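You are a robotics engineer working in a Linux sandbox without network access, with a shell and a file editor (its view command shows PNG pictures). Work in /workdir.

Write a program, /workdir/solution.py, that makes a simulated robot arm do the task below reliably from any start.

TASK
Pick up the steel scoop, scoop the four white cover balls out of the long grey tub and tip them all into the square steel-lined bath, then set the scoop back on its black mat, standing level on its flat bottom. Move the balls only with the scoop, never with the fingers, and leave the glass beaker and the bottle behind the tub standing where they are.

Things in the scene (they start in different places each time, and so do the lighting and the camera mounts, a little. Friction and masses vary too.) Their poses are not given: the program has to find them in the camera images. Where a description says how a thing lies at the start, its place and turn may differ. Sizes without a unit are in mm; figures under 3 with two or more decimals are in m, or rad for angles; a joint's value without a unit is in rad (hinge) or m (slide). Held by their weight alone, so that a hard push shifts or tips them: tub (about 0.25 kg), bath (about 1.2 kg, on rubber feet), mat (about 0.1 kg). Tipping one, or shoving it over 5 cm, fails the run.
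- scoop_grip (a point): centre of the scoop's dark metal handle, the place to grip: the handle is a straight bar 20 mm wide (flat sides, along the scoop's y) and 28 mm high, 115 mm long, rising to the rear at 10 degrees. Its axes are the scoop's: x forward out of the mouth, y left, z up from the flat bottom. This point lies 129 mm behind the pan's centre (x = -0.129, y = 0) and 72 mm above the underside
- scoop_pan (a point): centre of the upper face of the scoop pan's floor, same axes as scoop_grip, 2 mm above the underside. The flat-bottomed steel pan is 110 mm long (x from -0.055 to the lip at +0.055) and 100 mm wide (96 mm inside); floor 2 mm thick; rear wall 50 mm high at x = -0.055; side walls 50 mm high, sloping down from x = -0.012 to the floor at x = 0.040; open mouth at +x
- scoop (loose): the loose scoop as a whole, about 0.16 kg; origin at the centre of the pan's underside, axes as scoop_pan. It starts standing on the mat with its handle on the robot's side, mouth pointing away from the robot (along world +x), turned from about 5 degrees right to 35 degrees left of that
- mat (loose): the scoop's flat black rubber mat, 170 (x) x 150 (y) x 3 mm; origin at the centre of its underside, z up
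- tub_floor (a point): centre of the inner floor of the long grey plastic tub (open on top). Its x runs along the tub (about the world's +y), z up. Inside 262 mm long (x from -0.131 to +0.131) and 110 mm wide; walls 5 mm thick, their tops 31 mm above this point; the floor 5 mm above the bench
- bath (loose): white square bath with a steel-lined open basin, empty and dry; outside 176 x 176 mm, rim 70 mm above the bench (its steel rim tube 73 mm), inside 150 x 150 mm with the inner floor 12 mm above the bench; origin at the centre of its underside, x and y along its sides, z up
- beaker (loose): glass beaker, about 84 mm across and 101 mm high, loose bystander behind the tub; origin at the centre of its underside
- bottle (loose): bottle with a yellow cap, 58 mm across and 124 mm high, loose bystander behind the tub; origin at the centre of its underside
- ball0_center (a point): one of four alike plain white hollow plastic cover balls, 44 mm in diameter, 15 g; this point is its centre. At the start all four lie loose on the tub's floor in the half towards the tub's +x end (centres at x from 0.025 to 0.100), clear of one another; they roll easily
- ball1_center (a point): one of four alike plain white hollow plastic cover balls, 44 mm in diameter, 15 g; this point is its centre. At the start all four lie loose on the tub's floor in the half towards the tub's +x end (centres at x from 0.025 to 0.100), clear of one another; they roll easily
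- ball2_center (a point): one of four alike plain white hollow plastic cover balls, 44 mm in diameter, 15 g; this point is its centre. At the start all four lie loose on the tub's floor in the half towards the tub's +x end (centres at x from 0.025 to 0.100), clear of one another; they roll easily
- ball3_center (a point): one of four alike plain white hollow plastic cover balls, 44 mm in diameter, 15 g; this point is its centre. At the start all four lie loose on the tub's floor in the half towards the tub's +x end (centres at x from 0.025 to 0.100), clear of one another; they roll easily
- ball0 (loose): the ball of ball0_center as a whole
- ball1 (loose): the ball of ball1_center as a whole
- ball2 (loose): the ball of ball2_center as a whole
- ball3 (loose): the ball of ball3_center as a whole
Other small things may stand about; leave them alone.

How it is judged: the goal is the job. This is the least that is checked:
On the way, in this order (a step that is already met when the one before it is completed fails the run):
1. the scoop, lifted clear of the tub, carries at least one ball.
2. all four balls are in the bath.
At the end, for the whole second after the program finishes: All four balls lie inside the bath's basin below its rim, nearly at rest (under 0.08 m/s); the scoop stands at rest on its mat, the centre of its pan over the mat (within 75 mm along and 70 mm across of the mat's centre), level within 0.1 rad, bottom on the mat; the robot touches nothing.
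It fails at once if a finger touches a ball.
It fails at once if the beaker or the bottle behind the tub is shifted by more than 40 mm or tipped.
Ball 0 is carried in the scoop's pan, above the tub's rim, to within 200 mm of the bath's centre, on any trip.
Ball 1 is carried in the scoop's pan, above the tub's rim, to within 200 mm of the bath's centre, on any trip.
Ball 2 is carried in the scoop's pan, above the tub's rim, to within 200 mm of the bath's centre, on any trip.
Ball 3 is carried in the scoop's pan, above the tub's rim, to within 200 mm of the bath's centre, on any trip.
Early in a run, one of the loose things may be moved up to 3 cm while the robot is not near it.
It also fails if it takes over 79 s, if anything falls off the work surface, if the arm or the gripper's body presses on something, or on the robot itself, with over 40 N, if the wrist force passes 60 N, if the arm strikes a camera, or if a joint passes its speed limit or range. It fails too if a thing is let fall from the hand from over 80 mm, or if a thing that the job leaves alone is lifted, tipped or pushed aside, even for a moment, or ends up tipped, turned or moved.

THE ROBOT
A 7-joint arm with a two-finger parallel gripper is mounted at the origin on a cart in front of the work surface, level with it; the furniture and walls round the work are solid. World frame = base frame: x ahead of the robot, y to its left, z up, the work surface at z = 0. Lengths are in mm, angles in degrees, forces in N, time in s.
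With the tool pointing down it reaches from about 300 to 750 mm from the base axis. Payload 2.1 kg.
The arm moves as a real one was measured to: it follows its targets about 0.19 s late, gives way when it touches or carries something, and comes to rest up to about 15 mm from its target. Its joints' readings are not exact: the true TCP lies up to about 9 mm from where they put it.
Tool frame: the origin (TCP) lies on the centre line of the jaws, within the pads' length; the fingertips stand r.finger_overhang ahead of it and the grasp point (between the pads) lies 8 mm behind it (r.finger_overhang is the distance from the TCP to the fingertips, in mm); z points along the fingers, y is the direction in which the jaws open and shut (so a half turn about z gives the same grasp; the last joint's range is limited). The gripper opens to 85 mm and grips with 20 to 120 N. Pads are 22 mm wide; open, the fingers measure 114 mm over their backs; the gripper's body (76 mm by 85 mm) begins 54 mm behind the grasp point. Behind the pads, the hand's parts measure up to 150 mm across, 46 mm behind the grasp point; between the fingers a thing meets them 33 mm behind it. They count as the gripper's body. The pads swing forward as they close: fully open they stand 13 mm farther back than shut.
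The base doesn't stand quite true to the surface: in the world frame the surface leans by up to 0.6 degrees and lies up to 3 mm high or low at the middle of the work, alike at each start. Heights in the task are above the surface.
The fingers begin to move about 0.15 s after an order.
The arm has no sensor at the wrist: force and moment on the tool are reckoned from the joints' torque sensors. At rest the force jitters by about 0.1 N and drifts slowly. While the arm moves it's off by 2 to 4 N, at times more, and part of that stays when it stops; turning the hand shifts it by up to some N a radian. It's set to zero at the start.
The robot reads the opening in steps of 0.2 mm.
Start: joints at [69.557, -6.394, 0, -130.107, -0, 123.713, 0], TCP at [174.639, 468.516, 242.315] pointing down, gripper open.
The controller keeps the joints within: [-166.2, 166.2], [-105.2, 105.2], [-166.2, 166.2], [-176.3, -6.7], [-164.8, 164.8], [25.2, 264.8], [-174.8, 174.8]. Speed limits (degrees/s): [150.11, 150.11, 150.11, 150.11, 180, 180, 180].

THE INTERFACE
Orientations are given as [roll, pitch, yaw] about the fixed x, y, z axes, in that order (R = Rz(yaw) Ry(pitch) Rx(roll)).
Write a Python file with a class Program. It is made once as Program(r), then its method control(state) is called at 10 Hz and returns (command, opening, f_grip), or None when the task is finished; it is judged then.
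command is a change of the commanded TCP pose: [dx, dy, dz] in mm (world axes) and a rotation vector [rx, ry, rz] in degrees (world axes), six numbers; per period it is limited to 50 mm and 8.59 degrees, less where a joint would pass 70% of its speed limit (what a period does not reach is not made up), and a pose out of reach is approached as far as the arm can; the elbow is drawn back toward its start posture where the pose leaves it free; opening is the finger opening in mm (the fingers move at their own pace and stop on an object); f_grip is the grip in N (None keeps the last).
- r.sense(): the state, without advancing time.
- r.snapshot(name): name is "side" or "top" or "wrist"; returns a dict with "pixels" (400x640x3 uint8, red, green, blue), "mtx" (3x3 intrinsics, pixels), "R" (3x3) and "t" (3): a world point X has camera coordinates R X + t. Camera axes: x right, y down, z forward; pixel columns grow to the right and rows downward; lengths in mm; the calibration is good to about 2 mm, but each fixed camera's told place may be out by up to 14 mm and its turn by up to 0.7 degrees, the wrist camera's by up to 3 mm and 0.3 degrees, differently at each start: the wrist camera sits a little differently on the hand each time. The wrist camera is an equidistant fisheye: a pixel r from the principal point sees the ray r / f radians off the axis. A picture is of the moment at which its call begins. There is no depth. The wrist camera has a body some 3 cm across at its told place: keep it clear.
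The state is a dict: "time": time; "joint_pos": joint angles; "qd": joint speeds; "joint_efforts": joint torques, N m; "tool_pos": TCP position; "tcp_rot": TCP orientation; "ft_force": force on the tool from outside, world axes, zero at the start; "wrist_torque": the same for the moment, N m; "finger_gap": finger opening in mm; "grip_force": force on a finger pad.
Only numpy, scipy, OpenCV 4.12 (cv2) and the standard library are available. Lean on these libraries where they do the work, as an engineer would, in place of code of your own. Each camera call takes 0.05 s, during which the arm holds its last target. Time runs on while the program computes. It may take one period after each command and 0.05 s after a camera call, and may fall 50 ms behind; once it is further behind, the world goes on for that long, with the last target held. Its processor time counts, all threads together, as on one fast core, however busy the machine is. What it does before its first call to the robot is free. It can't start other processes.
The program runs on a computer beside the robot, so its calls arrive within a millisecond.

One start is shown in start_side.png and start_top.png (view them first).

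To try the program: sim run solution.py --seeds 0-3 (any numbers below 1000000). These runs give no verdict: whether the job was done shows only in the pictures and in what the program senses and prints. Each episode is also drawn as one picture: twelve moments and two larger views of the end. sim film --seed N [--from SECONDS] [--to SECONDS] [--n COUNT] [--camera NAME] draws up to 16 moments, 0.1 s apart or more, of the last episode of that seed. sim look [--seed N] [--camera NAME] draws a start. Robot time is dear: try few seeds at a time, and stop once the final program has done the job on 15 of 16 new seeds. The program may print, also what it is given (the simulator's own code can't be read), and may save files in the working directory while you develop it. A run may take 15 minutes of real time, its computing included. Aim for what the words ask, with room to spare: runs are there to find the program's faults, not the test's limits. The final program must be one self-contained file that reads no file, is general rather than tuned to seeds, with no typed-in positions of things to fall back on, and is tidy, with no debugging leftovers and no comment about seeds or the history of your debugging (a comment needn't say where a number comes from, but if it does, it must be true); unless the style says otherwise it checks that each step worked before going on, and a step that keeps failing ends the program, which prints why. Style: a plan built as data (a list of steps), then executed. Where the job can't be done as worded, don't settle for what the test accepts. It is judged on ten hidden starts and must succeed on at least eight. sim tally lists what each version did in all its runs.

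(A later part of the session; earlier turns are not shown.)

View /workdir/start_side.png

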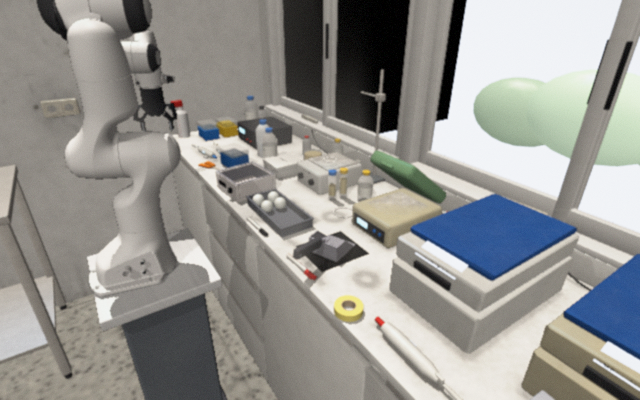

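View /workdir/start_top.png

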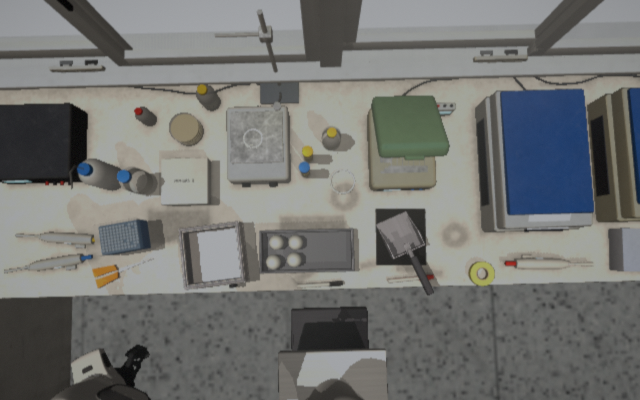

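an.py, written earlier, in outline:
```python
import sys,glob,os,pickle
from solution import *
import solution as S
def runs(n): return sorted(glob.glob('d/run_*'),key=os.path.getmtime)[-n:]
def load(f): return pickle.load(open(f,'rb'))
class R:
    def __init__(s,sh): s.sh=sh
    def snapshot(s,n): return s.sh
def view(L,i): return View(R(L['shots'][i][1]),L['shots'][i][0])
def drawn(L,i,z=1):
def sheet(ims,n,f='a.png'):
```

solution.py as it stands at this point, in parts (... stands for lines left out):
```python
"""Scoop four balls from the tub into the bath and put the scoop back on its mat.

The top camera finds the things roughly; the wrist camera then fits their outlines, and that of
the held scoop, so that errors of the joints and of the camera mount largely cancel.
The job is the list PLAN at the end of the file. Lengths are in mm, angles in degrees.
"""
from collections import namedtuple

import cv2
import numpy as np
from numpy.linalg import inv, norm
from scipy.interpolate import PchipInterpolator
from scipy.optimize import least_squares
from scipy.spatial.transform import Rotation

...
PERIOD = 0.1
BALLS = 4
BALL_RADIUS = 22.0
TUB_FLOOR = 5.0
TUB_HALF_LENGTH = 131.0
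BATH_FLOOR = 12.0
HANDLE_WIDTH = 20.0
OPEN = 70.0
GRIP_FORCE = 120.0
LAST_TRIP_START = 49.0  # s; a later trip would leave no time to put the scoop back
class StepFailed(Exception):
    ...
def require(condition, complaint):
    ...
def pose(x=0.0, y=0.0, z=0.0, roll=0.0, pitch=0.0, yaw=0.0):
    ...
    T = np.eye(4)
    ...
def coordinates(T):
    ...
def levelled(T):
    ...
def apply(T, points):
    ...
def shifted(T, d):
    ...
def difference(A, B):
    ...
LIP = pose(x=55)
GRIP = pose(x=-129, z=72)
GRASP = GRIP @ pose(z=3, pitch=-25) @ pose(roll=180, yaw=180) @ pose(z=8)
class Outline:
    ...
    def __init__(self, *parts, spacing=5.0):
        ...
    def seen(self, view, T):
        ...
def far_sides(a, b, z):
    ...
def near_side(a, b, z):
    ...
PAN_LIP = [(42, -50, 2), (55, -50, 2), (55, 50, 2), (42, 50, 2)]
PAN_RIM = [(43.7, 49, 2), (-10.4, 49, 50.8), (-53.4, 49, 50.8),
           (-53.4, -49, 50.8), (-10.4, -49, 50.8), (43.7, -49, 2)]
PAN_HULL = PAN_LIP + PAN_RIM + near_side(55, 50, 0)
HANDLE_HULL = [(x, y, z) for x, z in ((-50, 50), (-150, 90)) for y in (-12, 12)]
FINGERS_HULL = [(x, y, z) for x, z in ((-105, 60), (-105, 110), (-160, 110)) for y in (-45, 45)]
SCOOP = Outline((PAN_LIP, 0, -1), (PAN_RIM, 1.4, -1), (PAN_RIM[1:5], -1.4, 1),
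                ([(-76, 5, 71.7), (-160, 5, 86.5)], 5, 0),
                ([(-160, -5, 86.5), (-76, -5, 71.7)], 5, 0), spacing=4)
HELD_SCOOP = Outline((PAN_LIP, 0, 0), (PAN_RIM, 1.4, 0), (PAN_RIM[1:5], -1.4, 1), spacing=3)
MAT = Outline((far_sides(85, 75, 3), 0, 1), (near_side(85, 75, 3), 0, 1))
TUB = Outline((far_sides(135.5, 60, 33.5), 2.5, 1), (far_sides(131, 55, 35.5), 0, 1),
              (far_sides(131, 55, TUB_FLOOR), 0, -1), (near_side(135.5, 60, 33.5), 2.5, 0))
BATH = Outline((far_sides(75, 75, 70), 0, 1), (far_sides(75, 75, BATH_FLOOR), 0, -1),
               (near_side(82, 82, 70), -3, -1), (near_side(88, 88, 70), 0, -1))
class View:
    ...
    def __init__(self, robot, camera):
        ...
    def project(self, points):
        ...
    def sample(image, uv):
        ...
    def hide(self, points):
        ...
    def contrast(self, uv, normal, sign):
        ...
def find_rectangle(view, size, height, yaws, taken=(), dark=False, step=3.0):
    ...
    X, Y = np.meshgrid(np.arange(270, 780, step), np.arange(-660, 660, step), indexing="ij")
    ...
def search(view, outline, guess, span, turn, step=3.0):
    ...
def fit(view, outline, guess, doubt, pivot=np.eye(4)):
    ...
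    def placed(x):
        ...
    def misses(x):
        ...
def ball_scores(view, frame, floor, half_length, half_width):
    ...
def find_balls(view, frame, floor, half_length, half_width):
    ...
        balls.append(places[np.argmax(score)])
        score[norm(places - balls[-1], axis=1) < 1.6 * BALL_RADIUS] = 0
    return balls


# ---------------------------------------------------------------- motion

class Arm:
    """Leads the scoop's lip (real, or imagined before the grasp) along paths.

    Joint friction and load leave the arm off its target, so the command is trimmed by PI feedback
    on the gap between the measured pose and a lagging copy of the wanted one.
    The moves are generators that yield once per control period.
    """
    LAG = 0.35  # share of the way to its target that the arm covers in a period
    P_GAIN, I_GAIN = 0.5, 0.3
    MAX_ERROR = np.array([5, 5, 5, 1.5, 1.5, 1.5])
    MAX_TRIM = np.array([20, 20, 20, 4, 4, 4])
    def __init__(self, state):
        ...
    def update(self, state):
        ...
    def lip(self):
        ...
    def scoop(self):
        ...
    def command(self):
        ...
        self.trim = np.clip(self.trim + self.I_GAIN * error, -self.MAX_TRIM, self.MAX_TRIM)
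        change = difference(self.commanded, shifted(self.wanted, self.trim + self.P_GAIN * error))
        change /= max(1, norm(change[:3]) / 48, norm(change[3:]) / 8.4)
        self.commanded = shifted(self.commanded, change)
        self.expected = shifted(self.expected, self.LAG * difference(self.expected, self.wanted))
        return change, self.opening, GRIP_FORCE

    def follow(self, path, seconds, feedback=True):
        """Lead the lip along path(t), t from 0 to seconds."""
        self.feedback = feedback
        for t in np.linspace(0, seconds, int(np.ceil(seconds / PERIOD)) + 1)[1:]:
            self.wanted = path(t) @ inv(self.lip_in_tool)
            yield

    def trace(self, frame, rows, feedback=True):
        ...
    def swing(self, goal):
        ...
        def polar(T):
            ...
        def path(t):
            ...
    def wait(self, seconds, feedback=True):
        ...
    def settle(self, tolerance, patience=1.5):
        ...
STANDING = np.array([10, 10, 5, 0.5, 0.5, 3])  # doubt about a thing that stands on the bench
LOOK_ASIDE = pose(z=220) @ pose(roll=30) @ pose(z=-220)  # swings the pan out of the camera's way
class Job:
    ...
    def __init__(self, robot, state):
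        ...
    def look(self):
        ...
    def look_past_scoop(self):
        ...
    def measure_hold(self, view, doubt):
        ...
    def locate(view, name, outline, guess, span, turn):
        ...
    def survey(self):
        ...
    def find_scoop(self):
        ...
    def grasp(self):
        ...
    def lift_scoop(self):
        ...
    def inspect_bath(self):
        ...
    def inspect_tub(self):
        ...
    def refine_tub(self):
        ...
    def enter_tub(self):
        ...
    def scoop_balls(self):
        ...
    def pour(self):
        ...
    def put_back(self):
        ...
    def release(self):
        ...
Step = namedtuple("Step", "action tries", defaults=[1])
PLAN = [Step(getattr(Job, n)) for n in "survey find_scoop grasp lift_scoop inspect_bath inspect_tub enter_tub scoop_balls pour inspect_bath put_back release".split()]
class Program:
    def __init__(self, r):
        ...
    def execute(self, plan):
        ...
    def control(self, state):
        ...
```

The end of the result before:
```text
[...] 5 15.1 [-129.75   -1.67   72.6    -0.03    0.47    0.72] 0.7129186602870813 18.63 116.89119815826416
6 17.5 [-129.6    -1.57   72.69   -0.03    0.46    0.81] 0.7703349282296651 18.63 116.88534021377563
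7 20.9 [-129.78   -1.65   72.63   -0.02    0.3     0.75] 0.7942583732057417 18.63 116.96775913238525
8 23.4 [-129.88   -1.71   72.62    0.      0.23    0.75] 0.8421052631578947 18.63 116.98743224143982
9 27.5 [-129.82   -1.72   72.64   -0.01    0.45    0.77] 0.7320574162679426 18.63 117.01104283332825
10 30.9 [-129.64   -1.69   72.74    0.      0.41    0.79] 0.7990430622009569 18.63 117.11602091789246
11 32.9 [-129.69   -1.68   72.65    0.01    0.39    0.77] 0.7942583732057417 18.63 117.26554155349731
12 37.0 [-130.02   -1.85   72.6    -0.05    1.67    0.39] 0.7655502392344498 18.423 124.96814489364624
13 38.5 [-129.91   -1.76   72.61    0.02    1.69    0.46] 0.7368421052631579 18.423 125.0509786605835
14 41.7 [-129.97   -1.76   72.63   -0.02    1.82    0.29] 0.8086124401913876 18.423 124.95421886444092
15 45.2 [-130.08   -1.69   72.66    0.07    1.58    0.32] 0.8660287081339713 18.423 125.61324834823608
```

```bash
cd /workdir; python3 -c "
from an import *
L=load(runs(1)[0])
for t in L['ticks']:
    s=t['st']
    if 32.5<s['time']<37.3: print('%.1f'%s['time'],coordinates(inv(t['bath'])@t['lip']),s['finger_gap'],'%.1f'%s['grip_force'],s['ft_force'],(s['wrist_torque']*10))
    if 8.5<s['time']<11.5 or 43.2<s['time']<46.5: print('%.1f'%s['time'],t['step'],coordinates(t['lip']),coordinates(t['want'])[2],s['finger_gap'],'%.1f'%s['grip_force'],s['ft_force'],s['joint_pos'][3].round())
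"; sim film --seed 0 --from 33.5 --to 36.5 --n 16 --camera wrist
```

```text
8.6 grasp/trace/follow [ 522.1 -302.8   47.4    0.    -0.5    0.7] 26.07820499593589 69.966 0.0 [-5.1 -5.1 -2. ] -155.0
8.7 grasp/trace/follow [ 519.  -301.5   38.    -0.     0.     0.8] 20.27835271083009 69.966 0.0 [-4.8 -5.2 -1.7] -155.0
8.8 grasp/trace/follow [ 516.5 -300.9   29.4   -0.1    0.4    0.7] 14.565919338106028 69.966 0.0 [-4.5 -4.8 -2. ] -155.0
8.9 grasp/trace/follow [ 516.1 -301.3   22.8   -0.2    0.5    0.7] 9.372179061575025 69.966 0.0 [-5.3 -4.2 -2.1] -154.0
9.0 grasp/trace/follow [ 517.3 -302.8   17.9   -0.2    0.4    0.6] 5.128406065048395 69.966 0.0 [-5.3 -5.9 -1.4] -153.0
9.1 grasp/trace/follow [ 518.8 -305.1   13.7   -0.3    0.3    0.6] 2.265874532337449 69.966 0.0 [-6.  -5.7 -1.8] -153.0
9.2 grasp/trace/follow [ 519.8 -306.9    9.3   -0.4    0.3    0.6] 1.215858647253512 69.966 0.0 [-5.  -4.4 -1.2] -152.0
9.3 grasp/settle/wait [ 520.  -307.3    4.8   -0.3    0.3    0.6] 1.215858647253512 69.966 0.0 [-5.4 -4.7 -0.5] -151.0
9.4 grasp/wait [ 519.7 -306.7    1.1   -0.2    0.5    0.7] 1.215858647253512 69.966 0.0 [-4.3 -4.5 -2.1] -151.0
9.5 grasp/wait [ 519.5 -305.9   -0.7   -0.1    0.6    0.7] 1.215858647253512 69.966 0.0 [-5.  -5.4 -2.5] -151.0
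9.6 grasp/wait [ 519.8 -305.8   -0.6   -0.1    0.5    0.7] 1.215858647253512 64.16999999999999 0.0 [-5.2 -5.3 -2.3] -151.0
9.7 grasp/wait [ 520.1 -306.1   -0.3   -0.2    0.5    0.7] 1.215858647253512 49.473 0.0 [-5.4 -5.9 -2. ] -151.0
9.8 grasp/wait [ 520.2 -306.3   -0.2   -0.2    0.5    0.7] 1.215858647253512 34.361999999999995 0.0 [-5.3 -6.1 -2.2] -151.0
9.9 grasp/wait [ 520.3 -306.3   -0.1   -0.2    0.4    0.7] 1.215858647253512 19.458 38.7 [-8.1 -3.8  2.1] -151.0
10.0 grasp/wait [ 520.5 -306.4    0.1   -0.2    0.4    0.7] 1.215858647253512 18.63 117.3 [-6.8 -4.7  1.8] -151.0
10.1 grasp/wait [ 520.5 -306.4    0.1   -0.2    0.4    0.7] 1.215858647253512 18.63 117.3 [-7.3 -4.5  2.4] -151.0
10.2 grasp/wait [ 520.5 -306.3    0.1   -0.2    0.4    0.7] 1.215858647253512 18.63 117.3 [-7.1 -4.5  2.6] -151.0
10.3 grasp/wait [ 520.5 -306.3    0.1   -0.2    0.4    0.7] 1.215858647253512 18.63 117.3 [-7.5 -4.4  3.2] -151.0
10.4 grasp/wait [ 520.5 -306.3    0.1   -0.2    0.3    0.7] 1.215858647253512 18.63 117.3 [-7.9 -4.   3.8] -151.0
10.5 lift_scoop/trace/follow [ 519.5 -305.1    0.5   -0.1    0.4    1.6] 5.490537736027278 18.63 117.3 [-8.1 -3.6  4. ] -151.0
10.6 lift_scoop/trace/follow [ 519.5 -305.1    0.5   -0.1    0.4    1.6] 16.07068016592096 18.63 117.3 [-8.1 -3.5  4. ] -151.0
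10.7 lift_scoop/trace/follow [ 519.7 -305.1    0.8   -0.1    0.3    1.6] 31.6624690099748 18.63 117.3 [-6.9 -4.1  0.7] -151.0
10.8 lift_scoop/trace/follow [ 519.3 -305.2    0.9   -0.2    0.6    1.9] 50.59535546346878 18.63 116.9 [-5.5 -4.7 -3. ] -151.0
10.9 lift_scoop/trace/follow [ 519.3 -308.4    3.9   -0.3    1.2    2. ] 71.19879072168274 18.63 116.9 [-5.9 -4.5 -6.4] -151.0
11.0 lift_scoop/trace/follow [ 520.9 -315.1   14.1   -0.9    1.7    1.9] 91.8022259798968 18.63 116.9 [-5.2 -5.4 -5.4] -151.0
11.1 lift_scoop/trace/follow [ 524.2 -320.4   31.9   -1.3    1.7    1.8] 110.73511243339077 18.63 116.9 [-5.3 -5.3 -5. ] -152.0
11.2 lift_scoop/trace/follow [ 527.8 -322.    54.8   -1.4    1.3    1.8] 126.32690127744462 18.63 116.9 [-4.9 -5.3 -4.7] -152.0
11.3 lift_scoop/trace/follow [ 529.9 -321.8   79.4   -1.3    0.8    1.8] 136.90704370733823 18.63 116.9 [-5.7 -5.9 -5.4] -152.0
11.4 lift_scoop/trace/follow [ 530.3 -321.   102.3   -1.2    0.3    1.9] 140.80499091835173 18.63 116.9 [-4.5 -5.6 -4.8] -153.0
32.5 [-25.2   0.7 124.1   0.5 -11.7  -0.1] 18.63 117.3 [-0.6 -7.6 -5.3] [-28.   -0.3  -2.4]
32.6 [-27.6  -1.  123.9   0.5 -11.7  -0.4] 18.63 117.3 [-0.5 -8.4 -4.5] [-28.2  -0.5  -2.6]
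32.7 [-28.2  -1.7 123.9   0.5 -11.7  -0.6] 18.63 117.3 [-0.6 -7.4 -4.2] [-26.5  -0.2  -2. ]
32.8 [-26.1  -1.2 124.3   0.5 -11.8  -0.5] 18.63 117.3 [-1.7 -7.6 -4.4] [-26.9   1.4  -1.2]
32.9 [-22.7  -0.  124.8   0.4 -11.9  -0.2] 18.63 117.3 [-1.4 -8.  -4.8] [-28.    0.9  -1.7]
33.1 [-18.7   1.4 125.4   0.4 -12.    0.1] 18.63 117.3 [-0.2 -7.  -4.5] [-26.5  -1.1  -2.5]
33.2 [-18.2   1.4 125.    0.3 -12.    0.2] 18.63 117.3 [-0.1 -7.3 -4.5] [-26.8  -0.9  -2.5]
33.3 [-19.1  -0.6 123.8   0.  -11.7   0.1] 18.63 117.3 [-0.3 -7.  -5. ] [-26.7  -0.6  -2.3]
33.4 [-20.   -3.7 121.7  -0.4 -11.2   0. ] 18.63 117.3 [-0.6 -7.  -4. ] [-25.3  -0.3  -2.2]
33.5 [-20.4  -5.  116.7  -0.7 -10.1   0.1] 18.63 117.3 [-0.9 -7.8 -5.4] [-27.3   0.8  -2.3]
33.6 [-20.1  -3.8 109.1  -0.5  -8.3   0.2] 18.63 117.3 [ 0.  -8.4 -5.4] [-28.   -0.6  -3.2]
33.7 [-18.6  -1.2 101.3  -0.1  -6.2   0.3] 18.63 117.3 [ 0.4 -8.1 -4.7] [-26.9  -1.4  -3.5]
33.8 [-16.5   0.9  95.2   0.2  -4.1   0.4] 18.63 117.3 [ 0.4 -8.1 -4.4] [-26.1  -1.6  -3.4]
33.9 [-15.    1.7  91.3   0.2  -2.3   0.3] 18.63 117.3 [-0.9 -8.9 -3.7] [-26.7   0.1  -3. ]
34.0 [-15.3   1.6  89.1   0.1  -0.9   0.2] 18.63 117.3 [-0.2 -8.4 -5.8] [-26.9   0.   -3.3]
34.1 [-17.5   1.   87.6  -0.    0.2   0. ] 18.63 117.3 [ 0.1 -7.3 -4.7] [-23.9  -0.9  -3.1]
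34.2 [-20.6   0.5  85.8  -0.    1.1  -0.1] 18.63 117.3 [-0.4 -7.7 -4.8] [-23.9  -0.1  -2.8]
34.3 [-23.2   0.4  83.3   0.    2.   -0.1] 18.63 117.3 [ 0.1 -7.8 -4.4] [-23.5  -0.9  -3. ]
34.4 [-23.9   0.9  80.2   0.2   2.9  -0.1] 18.63 117.3 [ 0.7 -8.6 -5.2] [-24.9  -1.8  -3.8]
34.5 [-22.5   1.9  77.5   0.2   4.   -0. ] 18.63 117.3 [-0.  -8.6 -3.7] [-24.   -1.1  -3.4]
34.6 [-20.1   2.9  75.6   0.3   5.    0.1] 18.63 117.3 [ 0.2 -7.9 -4.5] [-23.1  -1.3  -3.4]
34.7 [-18.3   3.6  74.6   0.2   6.    0.1] 18.63 117.3 [-0.6 -7.6 -2.8] [-21.7  -0.6  -2.9]
34.8 [-18.2   3.4  74.6   0.1   7.1   0.1] 18.63 117.2 [ 0.1 -8.8 -4.1] [-23.5  -1.   -3.9]
34.9 [-19.6   1.4  74.9  -0.1   8.2  -0.1] 18.423 122.0 [-0.4 -8.  -4.4] [-20.9   0.6  -3.1]
35.0 [-21.6  -1.3  74.7  -0.4   9.5  -0.2] 18.423 122.4 [-0.6 -7.6 -3.8] [-18.    1.1  -2.8]
35.1 [-23.1  -3.9  73.2  -0.7  11.2  -0.4] 18.423 124.9 [ 0.5 -9.5 -4.4] [-23.2  -0.5  -3.9]
35.2 [-22.9  -5.8  70.8  -0.9  13.1  -0.5] 18.423 123.4 [-0.8 -9.  -2.5] [-18.2   1.   -3.6]
35.3 [-20.7  -4.6  68.4  -0.8  15.2  -0.3] 18.423 125.0 [-0.6 -8.9 -3.3] [-19.8   0.4  -3.9]
35.4 [-17.7  -1.9  67.3  -0.4  17.3  -0.1] 18.423 125.0 [ 0.6 -8.9 -3.2] [-19.4  -1.6  -4.2]
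35.5 [-15.5   0.2  67.5  -0.1  19.1   0.1] 18.423 124.9 [-0.  -8.7 -2.7] [-18.5  -0.6  -4. ]
35.6 [-15.    0.6  68.3  -0.1  20.4   0. ] 18.423 125.0 [-0.8 -8.8 -2.1] [-18.2   0.4  -4.1]
35.7 [-15.7  -0.2  68.9  -0.2  21.1  -0.1] 18.423 125.0 [-0.1 -7.6 -2.3] [-16.   -0.7  -3.8]
35.8 [-17.6  -1.3  68.7  -0.2  21.3  -0.2] 18.423 125.0 [-1.6 -8.2 -2.5] [-16.7   1.9  -3.8]
35.9 [-20.9  -3.   68.6  -0.2  21.4  -0.6] 18.423 125.0 [-1.1 -8.2 -1.7] [-16.2   0.8  -3.6]
36.0 [-23.5  -4.1  68.4  -0.1  21.4  -0.8] 18.423 125.0 [-0.1 -8.3 -1.1] [-16.2  -1.2  -3.5]
36.1 [-23.9  -3.6  68.1  -0.1  21.5  -0.7] 18.423 125.0 [ 0.1 -8.4 -0.7] [-16.4  -1.8  -3.6]
36.2 [-22.   -1.7  67.7  -0.1  21.6  -0.4] 18.423 125.0 [ 0.8 -8.6 -1.7] [-16.9  -2.6  -3.7]
36.3 [-19.2   0.6  67.4  -0.1  21.7   0.1] 18.423 125.0 [-0.3 -7.9 -3.1] [-15.8  -0.1  -3.6]
36.4 [-17.2   2.2  67.2  -0.1  21.7   0.4] 18.423 125.0 [-0.8 -8.9 -2.7] [-17.4   0.6  -4.1]
36.5 [-17.3   2.3  67.1  -0.   21.7   0.4] 18.423 125.0 [-1.  -8.1 -3. ] [-16.2   1.   -3.8]
36.6 [-20.1   0.9  67.3   0.   21.8   0.1] 18.423 125.0 [-0.9 -7.6 -2.5] [-15.4   0.4  -3.5]
36.7 [-25.   -2.   70.2   0.1  21.8  -0.4] 18.423 125.0 [-0.8 -7.5 -3.4] [-15.5   0.5  -3.4]
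36.8 [-28.   -4.5  78.5   0.1  21.3  -0.6] 18.423 125.0 [-0.2 -8.3 -3. ] [-16.9  -0.5  -3.6]
36.9 [-27.5  -5.6  91.4   0.1  20.3  -0.7] 18.423 125.0 [ 0.9 -8.2 -2.7] [-16.5  -2.3  -3.6]
37.0 [-25.3  -4.9 104.8  -0.1  19.2  -0.5] 18.423 125.0 [ 0.2 -9.  -3.8] [-18.   -0.1  -3.9]
37.1 [-22.2  -2.  118.5  -0.3  18.2  -0.2] 18.423 125.0 [ 0.  -9.2 -1.3] [-18.6  -1.3  -4.1]
37.2 [-21.5   0.3 121.1  -0.1  18.2  -0.1] 18.423 125.0 [ 0.  -9.9 -1.8] [-20.2  -1.5  -4.5]
43.3 put_back/settle/wait [ 513.8 -301.2    3.3   -1.     1.6    1.6] 8.433016511840194 18.423 124.9 [-4.6 -3.8 -3.5] -153.0
43.4 put_back/settle/wait [ 513.3 -302.4    3.7   -1.     1.4    1.4] 8.433016511840194 18.423 125.0 [-5.  -3.3 -4.3] -153.0
43.5 put_back/settle/wait [ 512.8 -302.4    4.1   -0.7    1.3    1.4] 8.433016511840194 18.423 125.0 [-5.2 -4.2 -4. ] -153.0
43.6 put_back/settle/wait [ 513.2 -301.8    5.5   -0.4    1.     1.4] 8.433016511840194 18.423 124.9 [-5.5 -4.4 -4.3] -153.0
43.7 put_back/settle/wait [ 514.3 -301.     7.3   -0.3    0.7    1.5] 8.433016511840194 18.423 125.0 [-5.8 -4.5 -3.9] -153.0
43.8 put_back/settle/wait [ 515.7 -300.2    8.9   -0.3    0.5    1.6] 8.433016511840194 18.423 125.0 [-6.1 -4.4 -3.9] -153.0
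43.9 put_back/settle/wait [ 516.5 -298.9    9.7   -0.3    0.4    1.6] 8.433016511840194 18.423 125.0 [-5.4 -4.8 -4.4] -153.0
44.0 put_back/settle/wait [ 516.3 -297.4    9.4   -0.2    0.4    1.7] 8.433016511840194 18.423 125.0 [-4.6 -5.7 -4. ] -153.0
44.1 put_back/trace/follow [ 515.2 -296.2    8.6   -0.1    0.4    1.7] 7.934486009814833 18.423 125.0 [-4.7 -6.4 -4.3] -153.0
44.2 put_back/trace/follow [ 514.  -295.8    7.8   -0.     0.5    1.7] 6.648802083538925 18.423 125.0 [-4.7 -5.4 -4.7] -153.0
44.3 put_back/trace/follow [ 513.2 -296.1    7.5   -0.     0.5    1.6] 4.890826102712694 18.423 125.0 [-4.9 -5.5 -4.4] -153.0
44.4 put_back/trace/follow [ 513.2 -296.4    7.8   -0.1    0.4    1.6] 2.9754194370363365 18.423 125.0 [-5.2 -5.3 -4.6] -153.0
44.5 put_back/trace/follow [ 513.7 -296.2    8.3   -0.1    0.2    1.6] 1.2174434562101055 18.423 125.0 [-5.  -5.1 -4.7] -153.0
44.6 put_back/trace/follow [ 514.5 -295.5    8.9   -0.2   -0.     1.6] -0.06824047006580258 18.423 125.0 [-5.4 -5.1 -4.1] -153.0
44.7 put_back/trace/follow [ 515.  -294.7    9.2   -0.2   -0.2    1.6] -0.5667709720911489 18.423 125.0 [-5.4 -4.9 -3.7] -153.0
44.8 put_back/wait [ 514.7 -294.     8.2   -0.2   -0.3    1.7] -0.5667709720911489 18.423 125.0 [-5.3 -5.1 -3.9] -153.0
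44.9 put_back/wait [ 513.4 -293.1    5.5   -0.1   -0.1    1.7] -0.5667709720911489 18.423 125.0 [-4.7 -5.8 -3.5] -153.0
45.0 put_back/wait [ 511.6 -292.3    2.1    0.1    0.2    1.7] -0.5667709720911489 18.423 125.0 [-3.7 -5.  -4.5] -153.0
45.1 put_back/wait [ 510.7 -292.1    0.4    0.1    0.3    1.8] -0.5667709720911489 18.423 125.8 [-7.4 -2.8  1.9] -153.0
45.2 release/wait [ 511.  -292.1    0.6    0.1    0.3    1.8] -0.5667709720911489 18.423 125.6 [-6.  -4.5 -1.3] -153.0
45.3 release/wait [ 512.7 -293.1    1.5    0.     0.2    1.8] -0.5667709720911489 18.423 125.1 [-5.1 -4.5 -4.1] -153.0
45.4 release/wait [ 513.1 -293.4    1.3    0.     0.2    1.9] -0.5667709720911489 24.426 0.0 [-5.9 -5.1 -2.5] -153.0
45.5 release/wait [ 513.8 -293.9    1.9   -0.     0.1    1.9] -0.5667709720911489 39.123 0.0 [-5.3 -4.9 -2.8] -153.0
45.6 release/wait [ 514.2 -294.4    2.4   -0.     0.1    1.8] -0.5667709720911489 54.027 0.0 [-5.6 -5.  -2.5] -153.0
45.7 release/wait [ 514.4 -294.6    2.6   -0.     0.     1.8] -0.5667709720911489 68.517 0.0 [-5.6 -4.6 -2.3] -153.0
45.8 release/wait [ 514.5 -294.6    2.6   -0.     0.     1.8] -0.5667709720911489 69.966 0.0 [-5.8 -4.7 -2.5] -153.0
45.9 release/wait [ 514.5 -294.6    2.6   -0.     0.     1.8] -0.5667709720911489 69.966 0.0 [-5.6 -4.4 -2.5] -153.0
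46.0 release/wait [ 514.6 -294.5    2.6    0.     0.     1.8] -0.5667709720911489 69.966 0.0 [-5.6 -4.5 -2.6] -153.0
46.1 release/trace/follow [ 514.6 -294.4    2.7    0.    -0.     1.8] 1.5526380346848896 69.966 0.0 [-5.7 -4.7 -2.3] -153.0
46.2 release/trace/follow [ 514.7 -294.4    2.7    0.    -0.     1.8] 7.363920795199874 69.966 0.0 [-5.6 -4.8 -2.4] -153.0
46.3 release/trace/follow [ 514.8 -294.5    2.9    0.    -0.     1.8] 16.046660919734023 69.966 0.0 [-5.7 -4.7 -2.5] -153.0
46.4 release/trace/follow [ 515.3 -295.     3.4   -0.    -0.     1.8] 26.780442018567584 69.966 0.0 [-6.4 -4.5 -3.5] -153.0
picture: /workdir/pics/part_0_0.png
```

View /workdir/pics/part_0_0.png

```bash
cd /workdir; cat > armsim.py <<'E'
import numpy as np
from solution import pose,difference,coordinates,shifted
DH=[(0,333,0),(0,0,-90),(0,316,90),(82.5,0,90),(-82.5,384,-90),(0,0,90),(88,0,90)]
A=[pose(x=a,roll=al)@pose(z=d) for a,d,al in DH]
ms=[4.97,.647,3.23,3.59,1.23,1.67,1.9];cs=np.array([[.004,.002,-.05],[-.003,-.029,.003],[.028,.039,-.067],[-.053,.104,.027],[-.012,.041,-.038],[.06,-.014,-.01],[0,0,.14]]);Is=[.02,.015,.025,.025,.025,.005,.004]
def fk(q):
    T=np.eye(4);F=[]
    for a,x in zip(A,q):
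        c,s=np.cos(x),np.sin(x);T=T@a@np.array([[c,-s,0,0],[s,c,0,0],[0,0,1,0],[0,0,0,1]]);F.append(T)
    return np.array(F)
def jac(F,p): return np.vstack([np.cross(F[:,:3,2],p-F[:,:3,3]).T/1000,F[:,:3,2].T])
TOOL=pose(z=269.4,roll=0)
U=np.array([1e-3]*3+[np.pi/180]*3)
class Sim:
    def __init__(s,st,fs=1,delay=.1):
        s.q=np.radians(st['joint_pos']);s.qd=np.zeros(7);s.qc=s.q.copy();s.q0=np.radians([69.557,-6.394,0,-130.107,0,123.713,0])
        s.tool=np.linalg.inv(fk(s.q)[-1])@pose(*st['tool_pos'],*st['tcp_rot']);s.T=fk(s.q)[-1]@s.tool;s.hist=[s.qc.copy()]*4;s.t=0;s.load=2.1;s.f=fs*np.array([1,1.15,.75,.75,1,.73,.28]);s.delay=delay
    def state(s):
        c=coordinates(fk(s.q)[-1]@s.tool);return dict(time=s.t,tool_pos=c[:3],tcp_rot=c[3:],joint_pos=np.degrees(s.q),qd=np.degrees(s.qd)+np.random.randn(7)*.1)
    def step(s,d):
        s.T=shifted(s.T,d)
        for i in range(3):
            F=fk(s.qc);T=F[-1]@s.tool;J=jac(F,T[:3,3]);P=np.linalg.pinv(J)
            s.qc=s.qc+P@(difference(T,s.T)*U)+(i==0)*.06*(np.eye(7)-P@J)@(s.q0-s.qc)
        s.hist=s.hist[1:]+[s.qc.copy()];H=np.array(s.hist)
        F=fk(s.q);Js=jac(F,F[-1][:3,3]+107*F[-1][:3,2]);M=np.eye(7)*.1
        for i in range(7):
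            J=jac(F,F[i,:3,3]+F[i,:3,:3]@cs[i]*1000);J[:,i+1:]=0;M+=ms[i]*J[:3].T@J[:3]+Is[i]*J[3:].T@J[3:]
        K=np.diag([40,30,50,25,35,25,10.])+Js.T@np.diag([400]*3+[15]*3)@Js;D=np.diag([4,6,5,5,3,2,1.])+.8*Js.T@np.diag([37]*3+[2]*3)@Js
        h=.01
        for k in range(10):
            u=2+(k+1)/10-s.delay*10;i=min(int(u),2);qc=H[i]+(H[i+1]-H[i])*(u-i)
            tau=K@(qc-s.q)-Js[2]*s.load;v=s.qd
            for it in range(6): v=np.linalg.solve(M/h+D+np.diag(s.f/np.maximum(np.abs(v),.001)),tau+M@s.qd/h)
            s.qd=v;s.q=s.q+h*v
        s.t+=.1
if __name__=='__main__':
    from an import *
    L=load(runs(1)[0])
    for delay in(.0,.05,.08,.12):
        m=Sim(L['ticks'][0]['st'],delay=delay);pt=np.zeros(6);E=[]
        for t in L['ticks']:
            st=t['st'];E.append(difference(pose(*st['tool_pos'],*st['tcp_rot']),fk(m.q)[-1]@m.tool))
            m.load=4.1 if 10.8<st['time']<45 else 2.1
            m.step(difference(m.T,shifted(t['want']@inv(t['lit']),t['trim']+(t['trim']-pt)*.5/.3)));pt=t['trim']
        E=np.array(E);print(delay,E.std(0),E[190:290].std(0),E[190:290].mean(0),np.degrees(m.q)-st['joint_pos'])
E
python3 armsim.py
```

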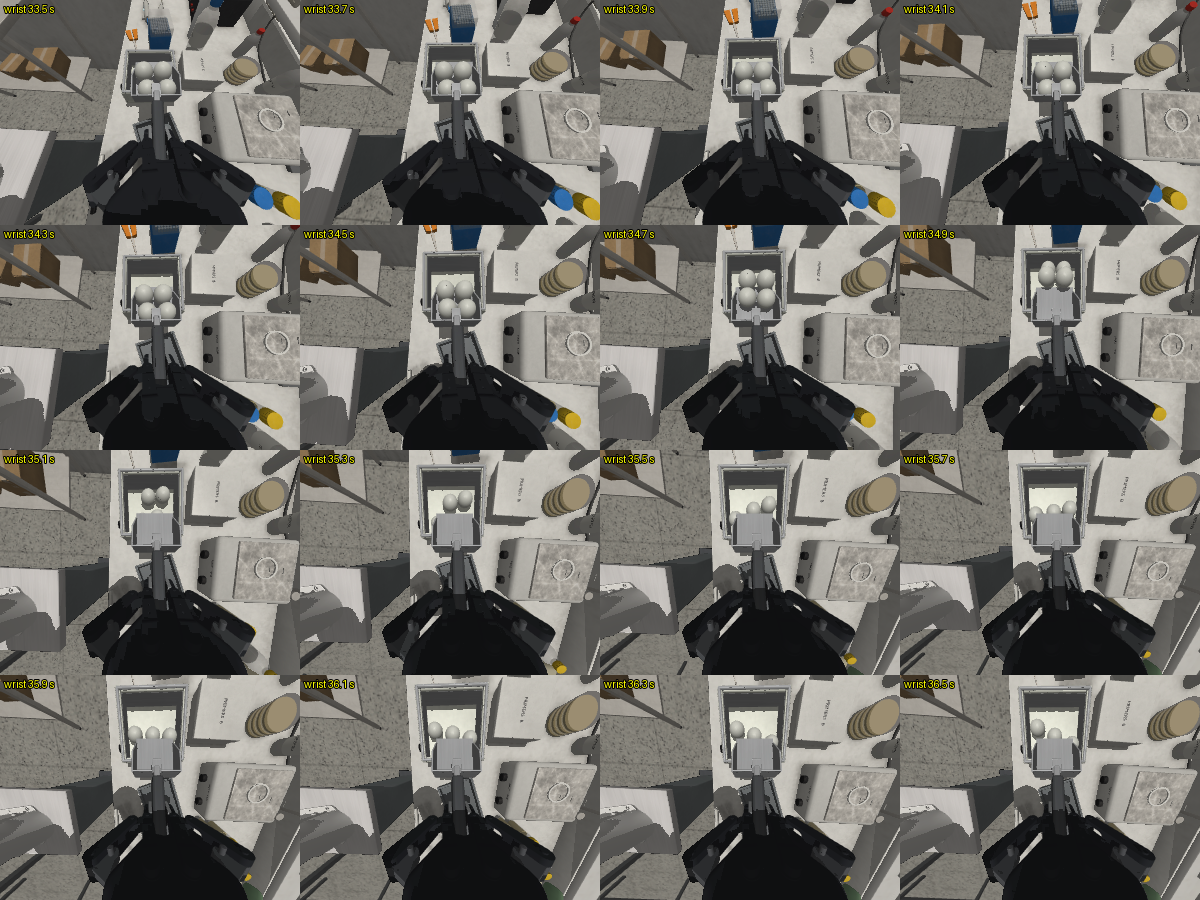

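```text
0.0 [ 5.9 10.5  4.2  0.9  1.   2.2] [1.4 3.  4.1 1.2 0.3 0.3] [-3.4  0.7  0.3  0.3  0.6  0.1] [ 26.6  -4.  -28.8  -2.1 -16.7   5.2  11.7]
0.05 [3.2 5.2 2.3 0.8 0.7 1.1] [1.2 2.8 2.4 1.1 0.2 0.3] [-3.3  0.3  0.4  0.1  0.6  0.1] [ 26.6  -4.  -28.8  -2.1 -16.7   5.2  11.7]
0.08 [2.1 2.6 1.7 0.7 0.7 0.6] [1.1 2.9 1.6 1.  0.2 0.3] [-3.2  0.1  0.4  0.   0.5  0.1] [ 26.6  -4.  -28.8  -2.1 -16.7   5.2  11.7]
0.12 [2.7 3.9 2.2 0.7 0.7 0.6] [1.2 3.2 1.2 0.9 0.2 0.3] [-3.1 -0.2  0.5 -0.1  0.5  0.1] [ 26.6  -4.  -28.8  -2.1 -16.7   5.2  11.7]
```

```bash
cd /workdir; cat > nul.py <<'E'
from an import *
from armsim import *
L=load(runs(1)[0]);A_=[];b=[]
q0=np.radians([69.557,-6.394,0,-130.107,0,123.713,0])
for t in L['ticks']:
    st=t['st'];q=np.radians(st['joint_pos']);F=fk(q);n=np.linalg.svd(jac(F,st['tool_pos']))[2][-1]
    A_.append(n*(q0-q));b.append(n@np.radians(st['qd']))
x=np.linalg.lstsq(np.array(A_),b,rcond=None)[0];print((x*100),np.std(b),np.std(np.array(A_)@x-b))
print(np.degrees(np.abs(b))[170:310:4])
E
python3 nul.py
```

```text
[  0.   96.4  60.9 123.7  65.5  42.6   2. ] 0.09454657600815687 0.026551279298113187
[1.7 0.5 0.  0.  0.  0.1 0.  0.3 0.2 0.  0.1 0.2 0.5 1.  0.5 0.6 0.9 0.8 0.8 0.8 0.3 0.1 2.5 0.8 0.1 2.5 0.9 1.4 0.6 1.  3.6 0.5 5.  1.5 5.4]
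```

```bash
cd /workdir; sed -i 's/(i==0)\*.06\*(np.eye(7)-P@J)@(s.q0-s.qc)/(i==0)*(np.eye(7)-P@J)@((s.q0-s.qc)*np.array([0,1,.6,1.2,.65,.4,0])*.1)/; s/delay=.1)/delay=.09)/' armsim.py; python3 armsim.py
python3 - <<'E'
s=open('solution.py').read()
a=s.index('class Arm:');b=s.index('    def follow(')
s=s[:a]+'''LINKS = [pose(x=a, roll=twist) @ pose(z=d) for a, d, twist in (
    (0, 333, 0), (0, 0, -90), (0, 316, 90), (82.5, 0, 90), (-82.5, 384, -90), (0, 0, 90), (88, 0, 90))]
FLANGE = (0, 0, 107)
JOINT_FRICTION = np.array([1.0, 1.15, 0.75, 0.75, 1.0, 0.73, 0.28])  # N m
JOINT_STIFFNESS = np.diag([40, 30, 50, 25, 35, 25, 10])  # N m / rad
FLANGE_STIFFNESS = np.diag([400, 400, 400, 15, 15, 15])  # N / m and N m / rad
TO_SI = np.array([1e-3] * 3 + [np.pi / 180] * 3)


def friction_lead(state, velocity):
    """How far ahead of the tool its target must be to overcome the joints' friction at this velocity."""
    frames = np.array(list(accumulate((link @ pose(yaw=q) for link, q in zip(LINKS, state["joint_pos"])), np.matmul)))
    axes, origins = frames[:, :3, 2], frames[:, :3, 3]
    tool, flange = (np.hstack([np.cross(axes, point - origins) / 1000, axes]).T
                    for point in (state["tool_pos"], apply(frames[-1], FLANGE)))
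    now = np.radians(state["qd"])
    rates = now + np.linalg.pinv(tool) @ (velocity * TO_SI - tool @ now)
    torque = JOINT_FRICTION * np.tanh(np.degrees(rates) / Arm.V0)
    stiffness = JOINT_STIFFNESS + flange.T @ FLANGE_STIFFNESS @ flange
    return tool @ np.linalg.solve(stiffness, torque) / TO_SI


class Arm:
    """Leads the scoop's lip (real, or imagined before the grasp) along paths.

    The target is set ahead by what joint friction takes, and trimmed by the integral of the gap
    between the measured pose and a lagging copy of the wanted one.
    The moves are generators that yield once per control period.
    """
    LAG = 0.45  # share of the way to its last target but one that the arm covers in a period
    P_GAIN, I_GAIN, HOMING, FRICTION_SHARE, V0, AHEAD = 0.3, 0.12, 1.0, 0.9, 0.6, 1.0
    MAX_ERROR = np.array([5, 5, 5, 1.5, 1.5, 1.5])
    MAX_TRIM = np.array([20, 20, 20, 4, 4, 4])

    def __init__(self, state):
        self.update(state)
        self.wanted = self.previous = self.expected = self.commanded = self.tool
        self.lip_in_tool = inv(GRASP) @ LIP
        self.trim = np.zeros(6)
        self.feedback = True
        self.opening = OPEN

    def update(self, state):
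        self.state = state
        self.tool = pose(*state["tool_pos"], *state["tcp_rot"])

    @property
    def lip(self):
        return self.tool @ self.lip_in_tool

    @property
    def scoop(self):
        return self.lip @ inv(LIP)

    def command(self):
        error = np.clip(difference(self.tool, self.expected), -self.MAX_ERROR, self.MAX_ERROR)
        error *= self.feedback
        self.trim = np.clip(self.trim + self.I_GAIN * error, -self.MAX_TRIM, self.MAX_TRIM)
        velocity = difference(self.previous, self.wanted) / PERIOD + self.HOMING * error
        lead = self.FRICTION_SHARE * friction_lead(self.state, velocity)
        change = difference(self.commanded, shifted(self.wanted, self.trim + lead + self.P_GAIN * error))
        change /= max(1, norm(change[:3]) / 48, norm(change[3:]) / 8.4)
        self.commanded = shifted(self.commanded, change)
        self.expected = shifted(self.expected, self.LAG * difference(self.expected, self.previous))
        self.previous = self.wanted
        return change, self.opening, GRIP_FORCE

'''+s[b:]
s=s.replace("from collections import namedtuple\n","from collections import namedtuple\nfrom itertools import accumulate\n")
open('solution.py','w').write(s)
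E
cat > tune.py <<'E'
from an import *
from armsim import Sim
from multiprocessing import Pool
L=load(runs(1)[0]);st0=L['ticks'][174]['st']
def run(par,tub,fs,verbose=False):
    np.random.seed(0)
    for k,v in par.items(): setattr(Arm,k,v)
    m=Sim(st0,fs);m.load=4.1;a=Arm(m.state());a.trim[2]=7;rec=[0];E=[]
    def plan():
        yield from a.swing(tub@pose(x=-25,z=115)@LOOK_ASIDE@LIP)
        yield from a.wait(.6)
        yield from a.trace(tub,[(1.3,-7,100,12),(0.9,-7,48,16)])
        yield from a.wait(.8);rec[0]=1
        yield from a.trace(tub,[(.9,-7,14,16),(0.7,13,6,14),(2.0,97,5,9),(1.0,122,5,7),(1,122,8,0),(.9,120,32,-11),(.8,115,70,-12)])
    for _ in plan():
        m.step(a.command()[0]);a.update(m.state())
        if rec[0]:
            c=coordinates(inv(tub)@a.lip);E.append(c-coordinates(inv(tub)@a.expected@a.lip_in_tool))
            if verbose: print(c,E[-1])
    return np.array(E)
def ev(par):
    E=[run(par,t,fs) for t,fs in((pose(543,70,0,yaw=112),1),(pose(478,63,0,yaw=120),1.2),(pose(545,73,0,yaw=92),.8),(pose(480,50,0,yaw=90),1))]
    return par,np.array([np.abs(e[:,:3]).max(0) for e in E]).mean(0),np.sqrt((np.vstack(E)[:,:3]**2).mean(0)),np.array([np.abs(e[14:46,2]).max() for e in E])
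if __name__=='__main__':
    b=dict(P_GAIN=.3,I_GAIN=.12,HOMING=1,FRICTION_SHARE=.9,V0=.6,LAG=.45)
    P=[b,{**b,'FRICTION_SHARE':0,'P_GAIN':.5,'I_GAIN':.3}]+[{**b,k:v} for k,vs in dict(P_GAIN=[0,.6],I_GAIN=[.06,.2],HOMING=[0,3],FRICTION_SHARE=[.7,1],V0=[.3,1.2],LAG=[.4,.52,.6]).items() for v in vs]
    with Pool(4) as p:
        for r in p.map(ev,P): print(*r)
E
OMP_NUM_THREADS=1 python3 tune.py
```

```text
0.0 [ 5.9 10.9  4.2  0.6  0.8  2.1] [1.2 1.7 3.9 0.4 0.2 0.2] [-2.7  2.1 -0.2  0.8  0.4  0. ] [ 1.7 -0.2 -1.7 -0.2  0.1  0.2 -0. ]
0.05 [3.  5.4 2.1 0.4 0.5 1. ] [0.8 0.8 2.2 0.3 0.2 0.2] [-2.6  1.8 -0.1  0.7  0.4  0.1] [ 1.7 -0.2 -1.7 -0.2  0.1  0.2 -0. ]
0.08 [1.7 2.2 1.2 0.4 0.4 0.4] [0.7 0.5 1.3 0.2 0.1 0.2] [-2.5  1.5 -0.1  0.6  0.3  0.1] [ 1.7 -0.2 -1.7 -0.2  0.1  0.2 -0. ]
0.12 [2.2 2.8 1.7 0.4 0.5 0.6] [0.8 1.1 0.9 0.2 0.1 0.2] [-2.4  1.2 -0.   0.5  0.3  0.1] [ 1.7 -0.2 -1.7 -0.2  0.1  0.2 -0. ]
{'P_GAIN': 0.3, 'I_GAIN': 0.12, 'HOMING': 1, 'FRICTION_SHARE': 0.9, 'V0': 0.6, 'LAG': 0.45} [2.6 1.9 3.3] [1.1 0.9 1.2] [1.5 1.9 1.9 1.5]
{'P_GAIN': 0.5, 'I_GAIN': 0.3, 'HOMING': 1, 'FRICTION_SHARE': 0, 'V0': 0.6, 'LAG': 0.45} [5.4 6.1 5.2] [2.  2.  1.8] [2.9 4.1 2.5 2.1]
{'P_GAIN': 0, 'I_GAIN': 0.12, 'HOMING': 1, 'FRICTION_SHARE': 0.9, 'V0': 0.6, 'LAG': 0.45} [3.  2.2 3.8] [1.2 1.  1.4] [2.1 2.1 2.3 1.8]
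{'P_GAIN': 0.6, 'I_GAIN': 0.12, 'HOMING': 1, 'FRICTION_SHARE': 0.9, 'V0': 0.6, 'LAG': 0.45} [2.5 2.  2.8] [1.  0.9 1.1] [1.4 1.9 1.6 1.4]
{'P_GAIN': 0.3, 'I_GAIN': 0.06, 'HOMING': 1, 'FRICTION_SHARE': 0.9, 'V0': 0.6, 'LAG': 0.45} [2.9 2.6 3.3] [1.2 1.3 1.2] [1.2 1.4 1.8 1.6]
{'P_GAIN': 0.3, 'I_GAIN': 0.2, 'HOMING': 1, 'FRICTION_SHARE': 0.9, 'V0': 0.6, 'LAG': 0.45} [2.4 2.  3.3] [1.  0.9 1.3] [1.5 2.3 1.8 1.9]
{'P_GAIN': 0.3, 'I_GAIN': 0.12, 'HOMING': 0, 'FRICTION_SHARE': 0.9, 'V0': 0.6, 'LAG': 0.45} [2.7 3.  3.4] [1.1 1.  1.3] [1.7 2.5 2.2 1.7]
{'P_GAIN': 0.3, 'I_GAIN': 0.12, 'HOMING': 3, 'FRICTION_SHARE': 0.9, 'V0': 0.6, 'LAG': 0.45} [2.3 2.4 3.3] [1.  0.9 1.1] [1.4 1.8 1.8 1.6]
{'P_GAIN': 0.3, 'I_GAIN': 0.12, 'HOMING': 1, 'FRICTION_SHARE': 0.7, 'V0': 0.6, 'LAG': 0.45} [2.6 3.2 3.6] [1.  1.1 1.4] [2.1 3.  1.3 1.1]
{'P_GAIN': 0.3, 'I_GAIN': 0.12, 'HOMING': 1, 'FRICTION_SHARE': 1, 'V0': 0.6, 'LAG': 0.45} [2.9 1.8 3.2] [1.2 0.8 1.2] [1.9 1.7 1.9 1.6]
{'P_GAIN': 0.3, 'I_GAIN': 0.12, 'HOMING': 1, 'FRICTION_SHARE': 0.9, 'V0': 0.3, 'LAG': 0.45} [2.5 1.9 3.1] [1.  0.9 1.1] [1.6 1.8 1.8 1.5]
{'P_GAIN': 0.3, 'I_GAIN': 0.12, 'HOMING': 1, 'FRICTION_SHARE': 0.9, 'V0': 1.2, 'LAG': 0.45} [2.5 2.8 3.6] [1.1 1.1 1.4] [1.7 2.4 2.  1.9]
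{'P_GAIN': 0.3, 'I_GAIN': 0.12, 'HOMING': 1, 'FRICTION_SHARE': 0.9, 'V0': 0.6, 'LAG': 0.4} [2.9 1.9 3.9] [1.3 0.9 1.4] [1.5 1.7 1.9 1.8]
{'P_GAIN': 0.3, 'I_GAIN': 0.12, 'HOMING': 1, 'FRICTION_SHARE': 0.9, 'V0': 0.6, 'LAG': 0.52} [2.3 2.1 3.1] [0.9 0.9 1.2] [1.5 2.1 1.9 1.3]
{'P_GAIN': 0.3, 'I_GAIN': 0.12, 'HOMING': 1, 'FRICTION_SHARE': 0.9, 'V0': 0.6, 'LAG': 0.6} [2.3 2.1 3.7] [0.9 0.9 1.3] [1.5 2.5 1.9 1.4]
```

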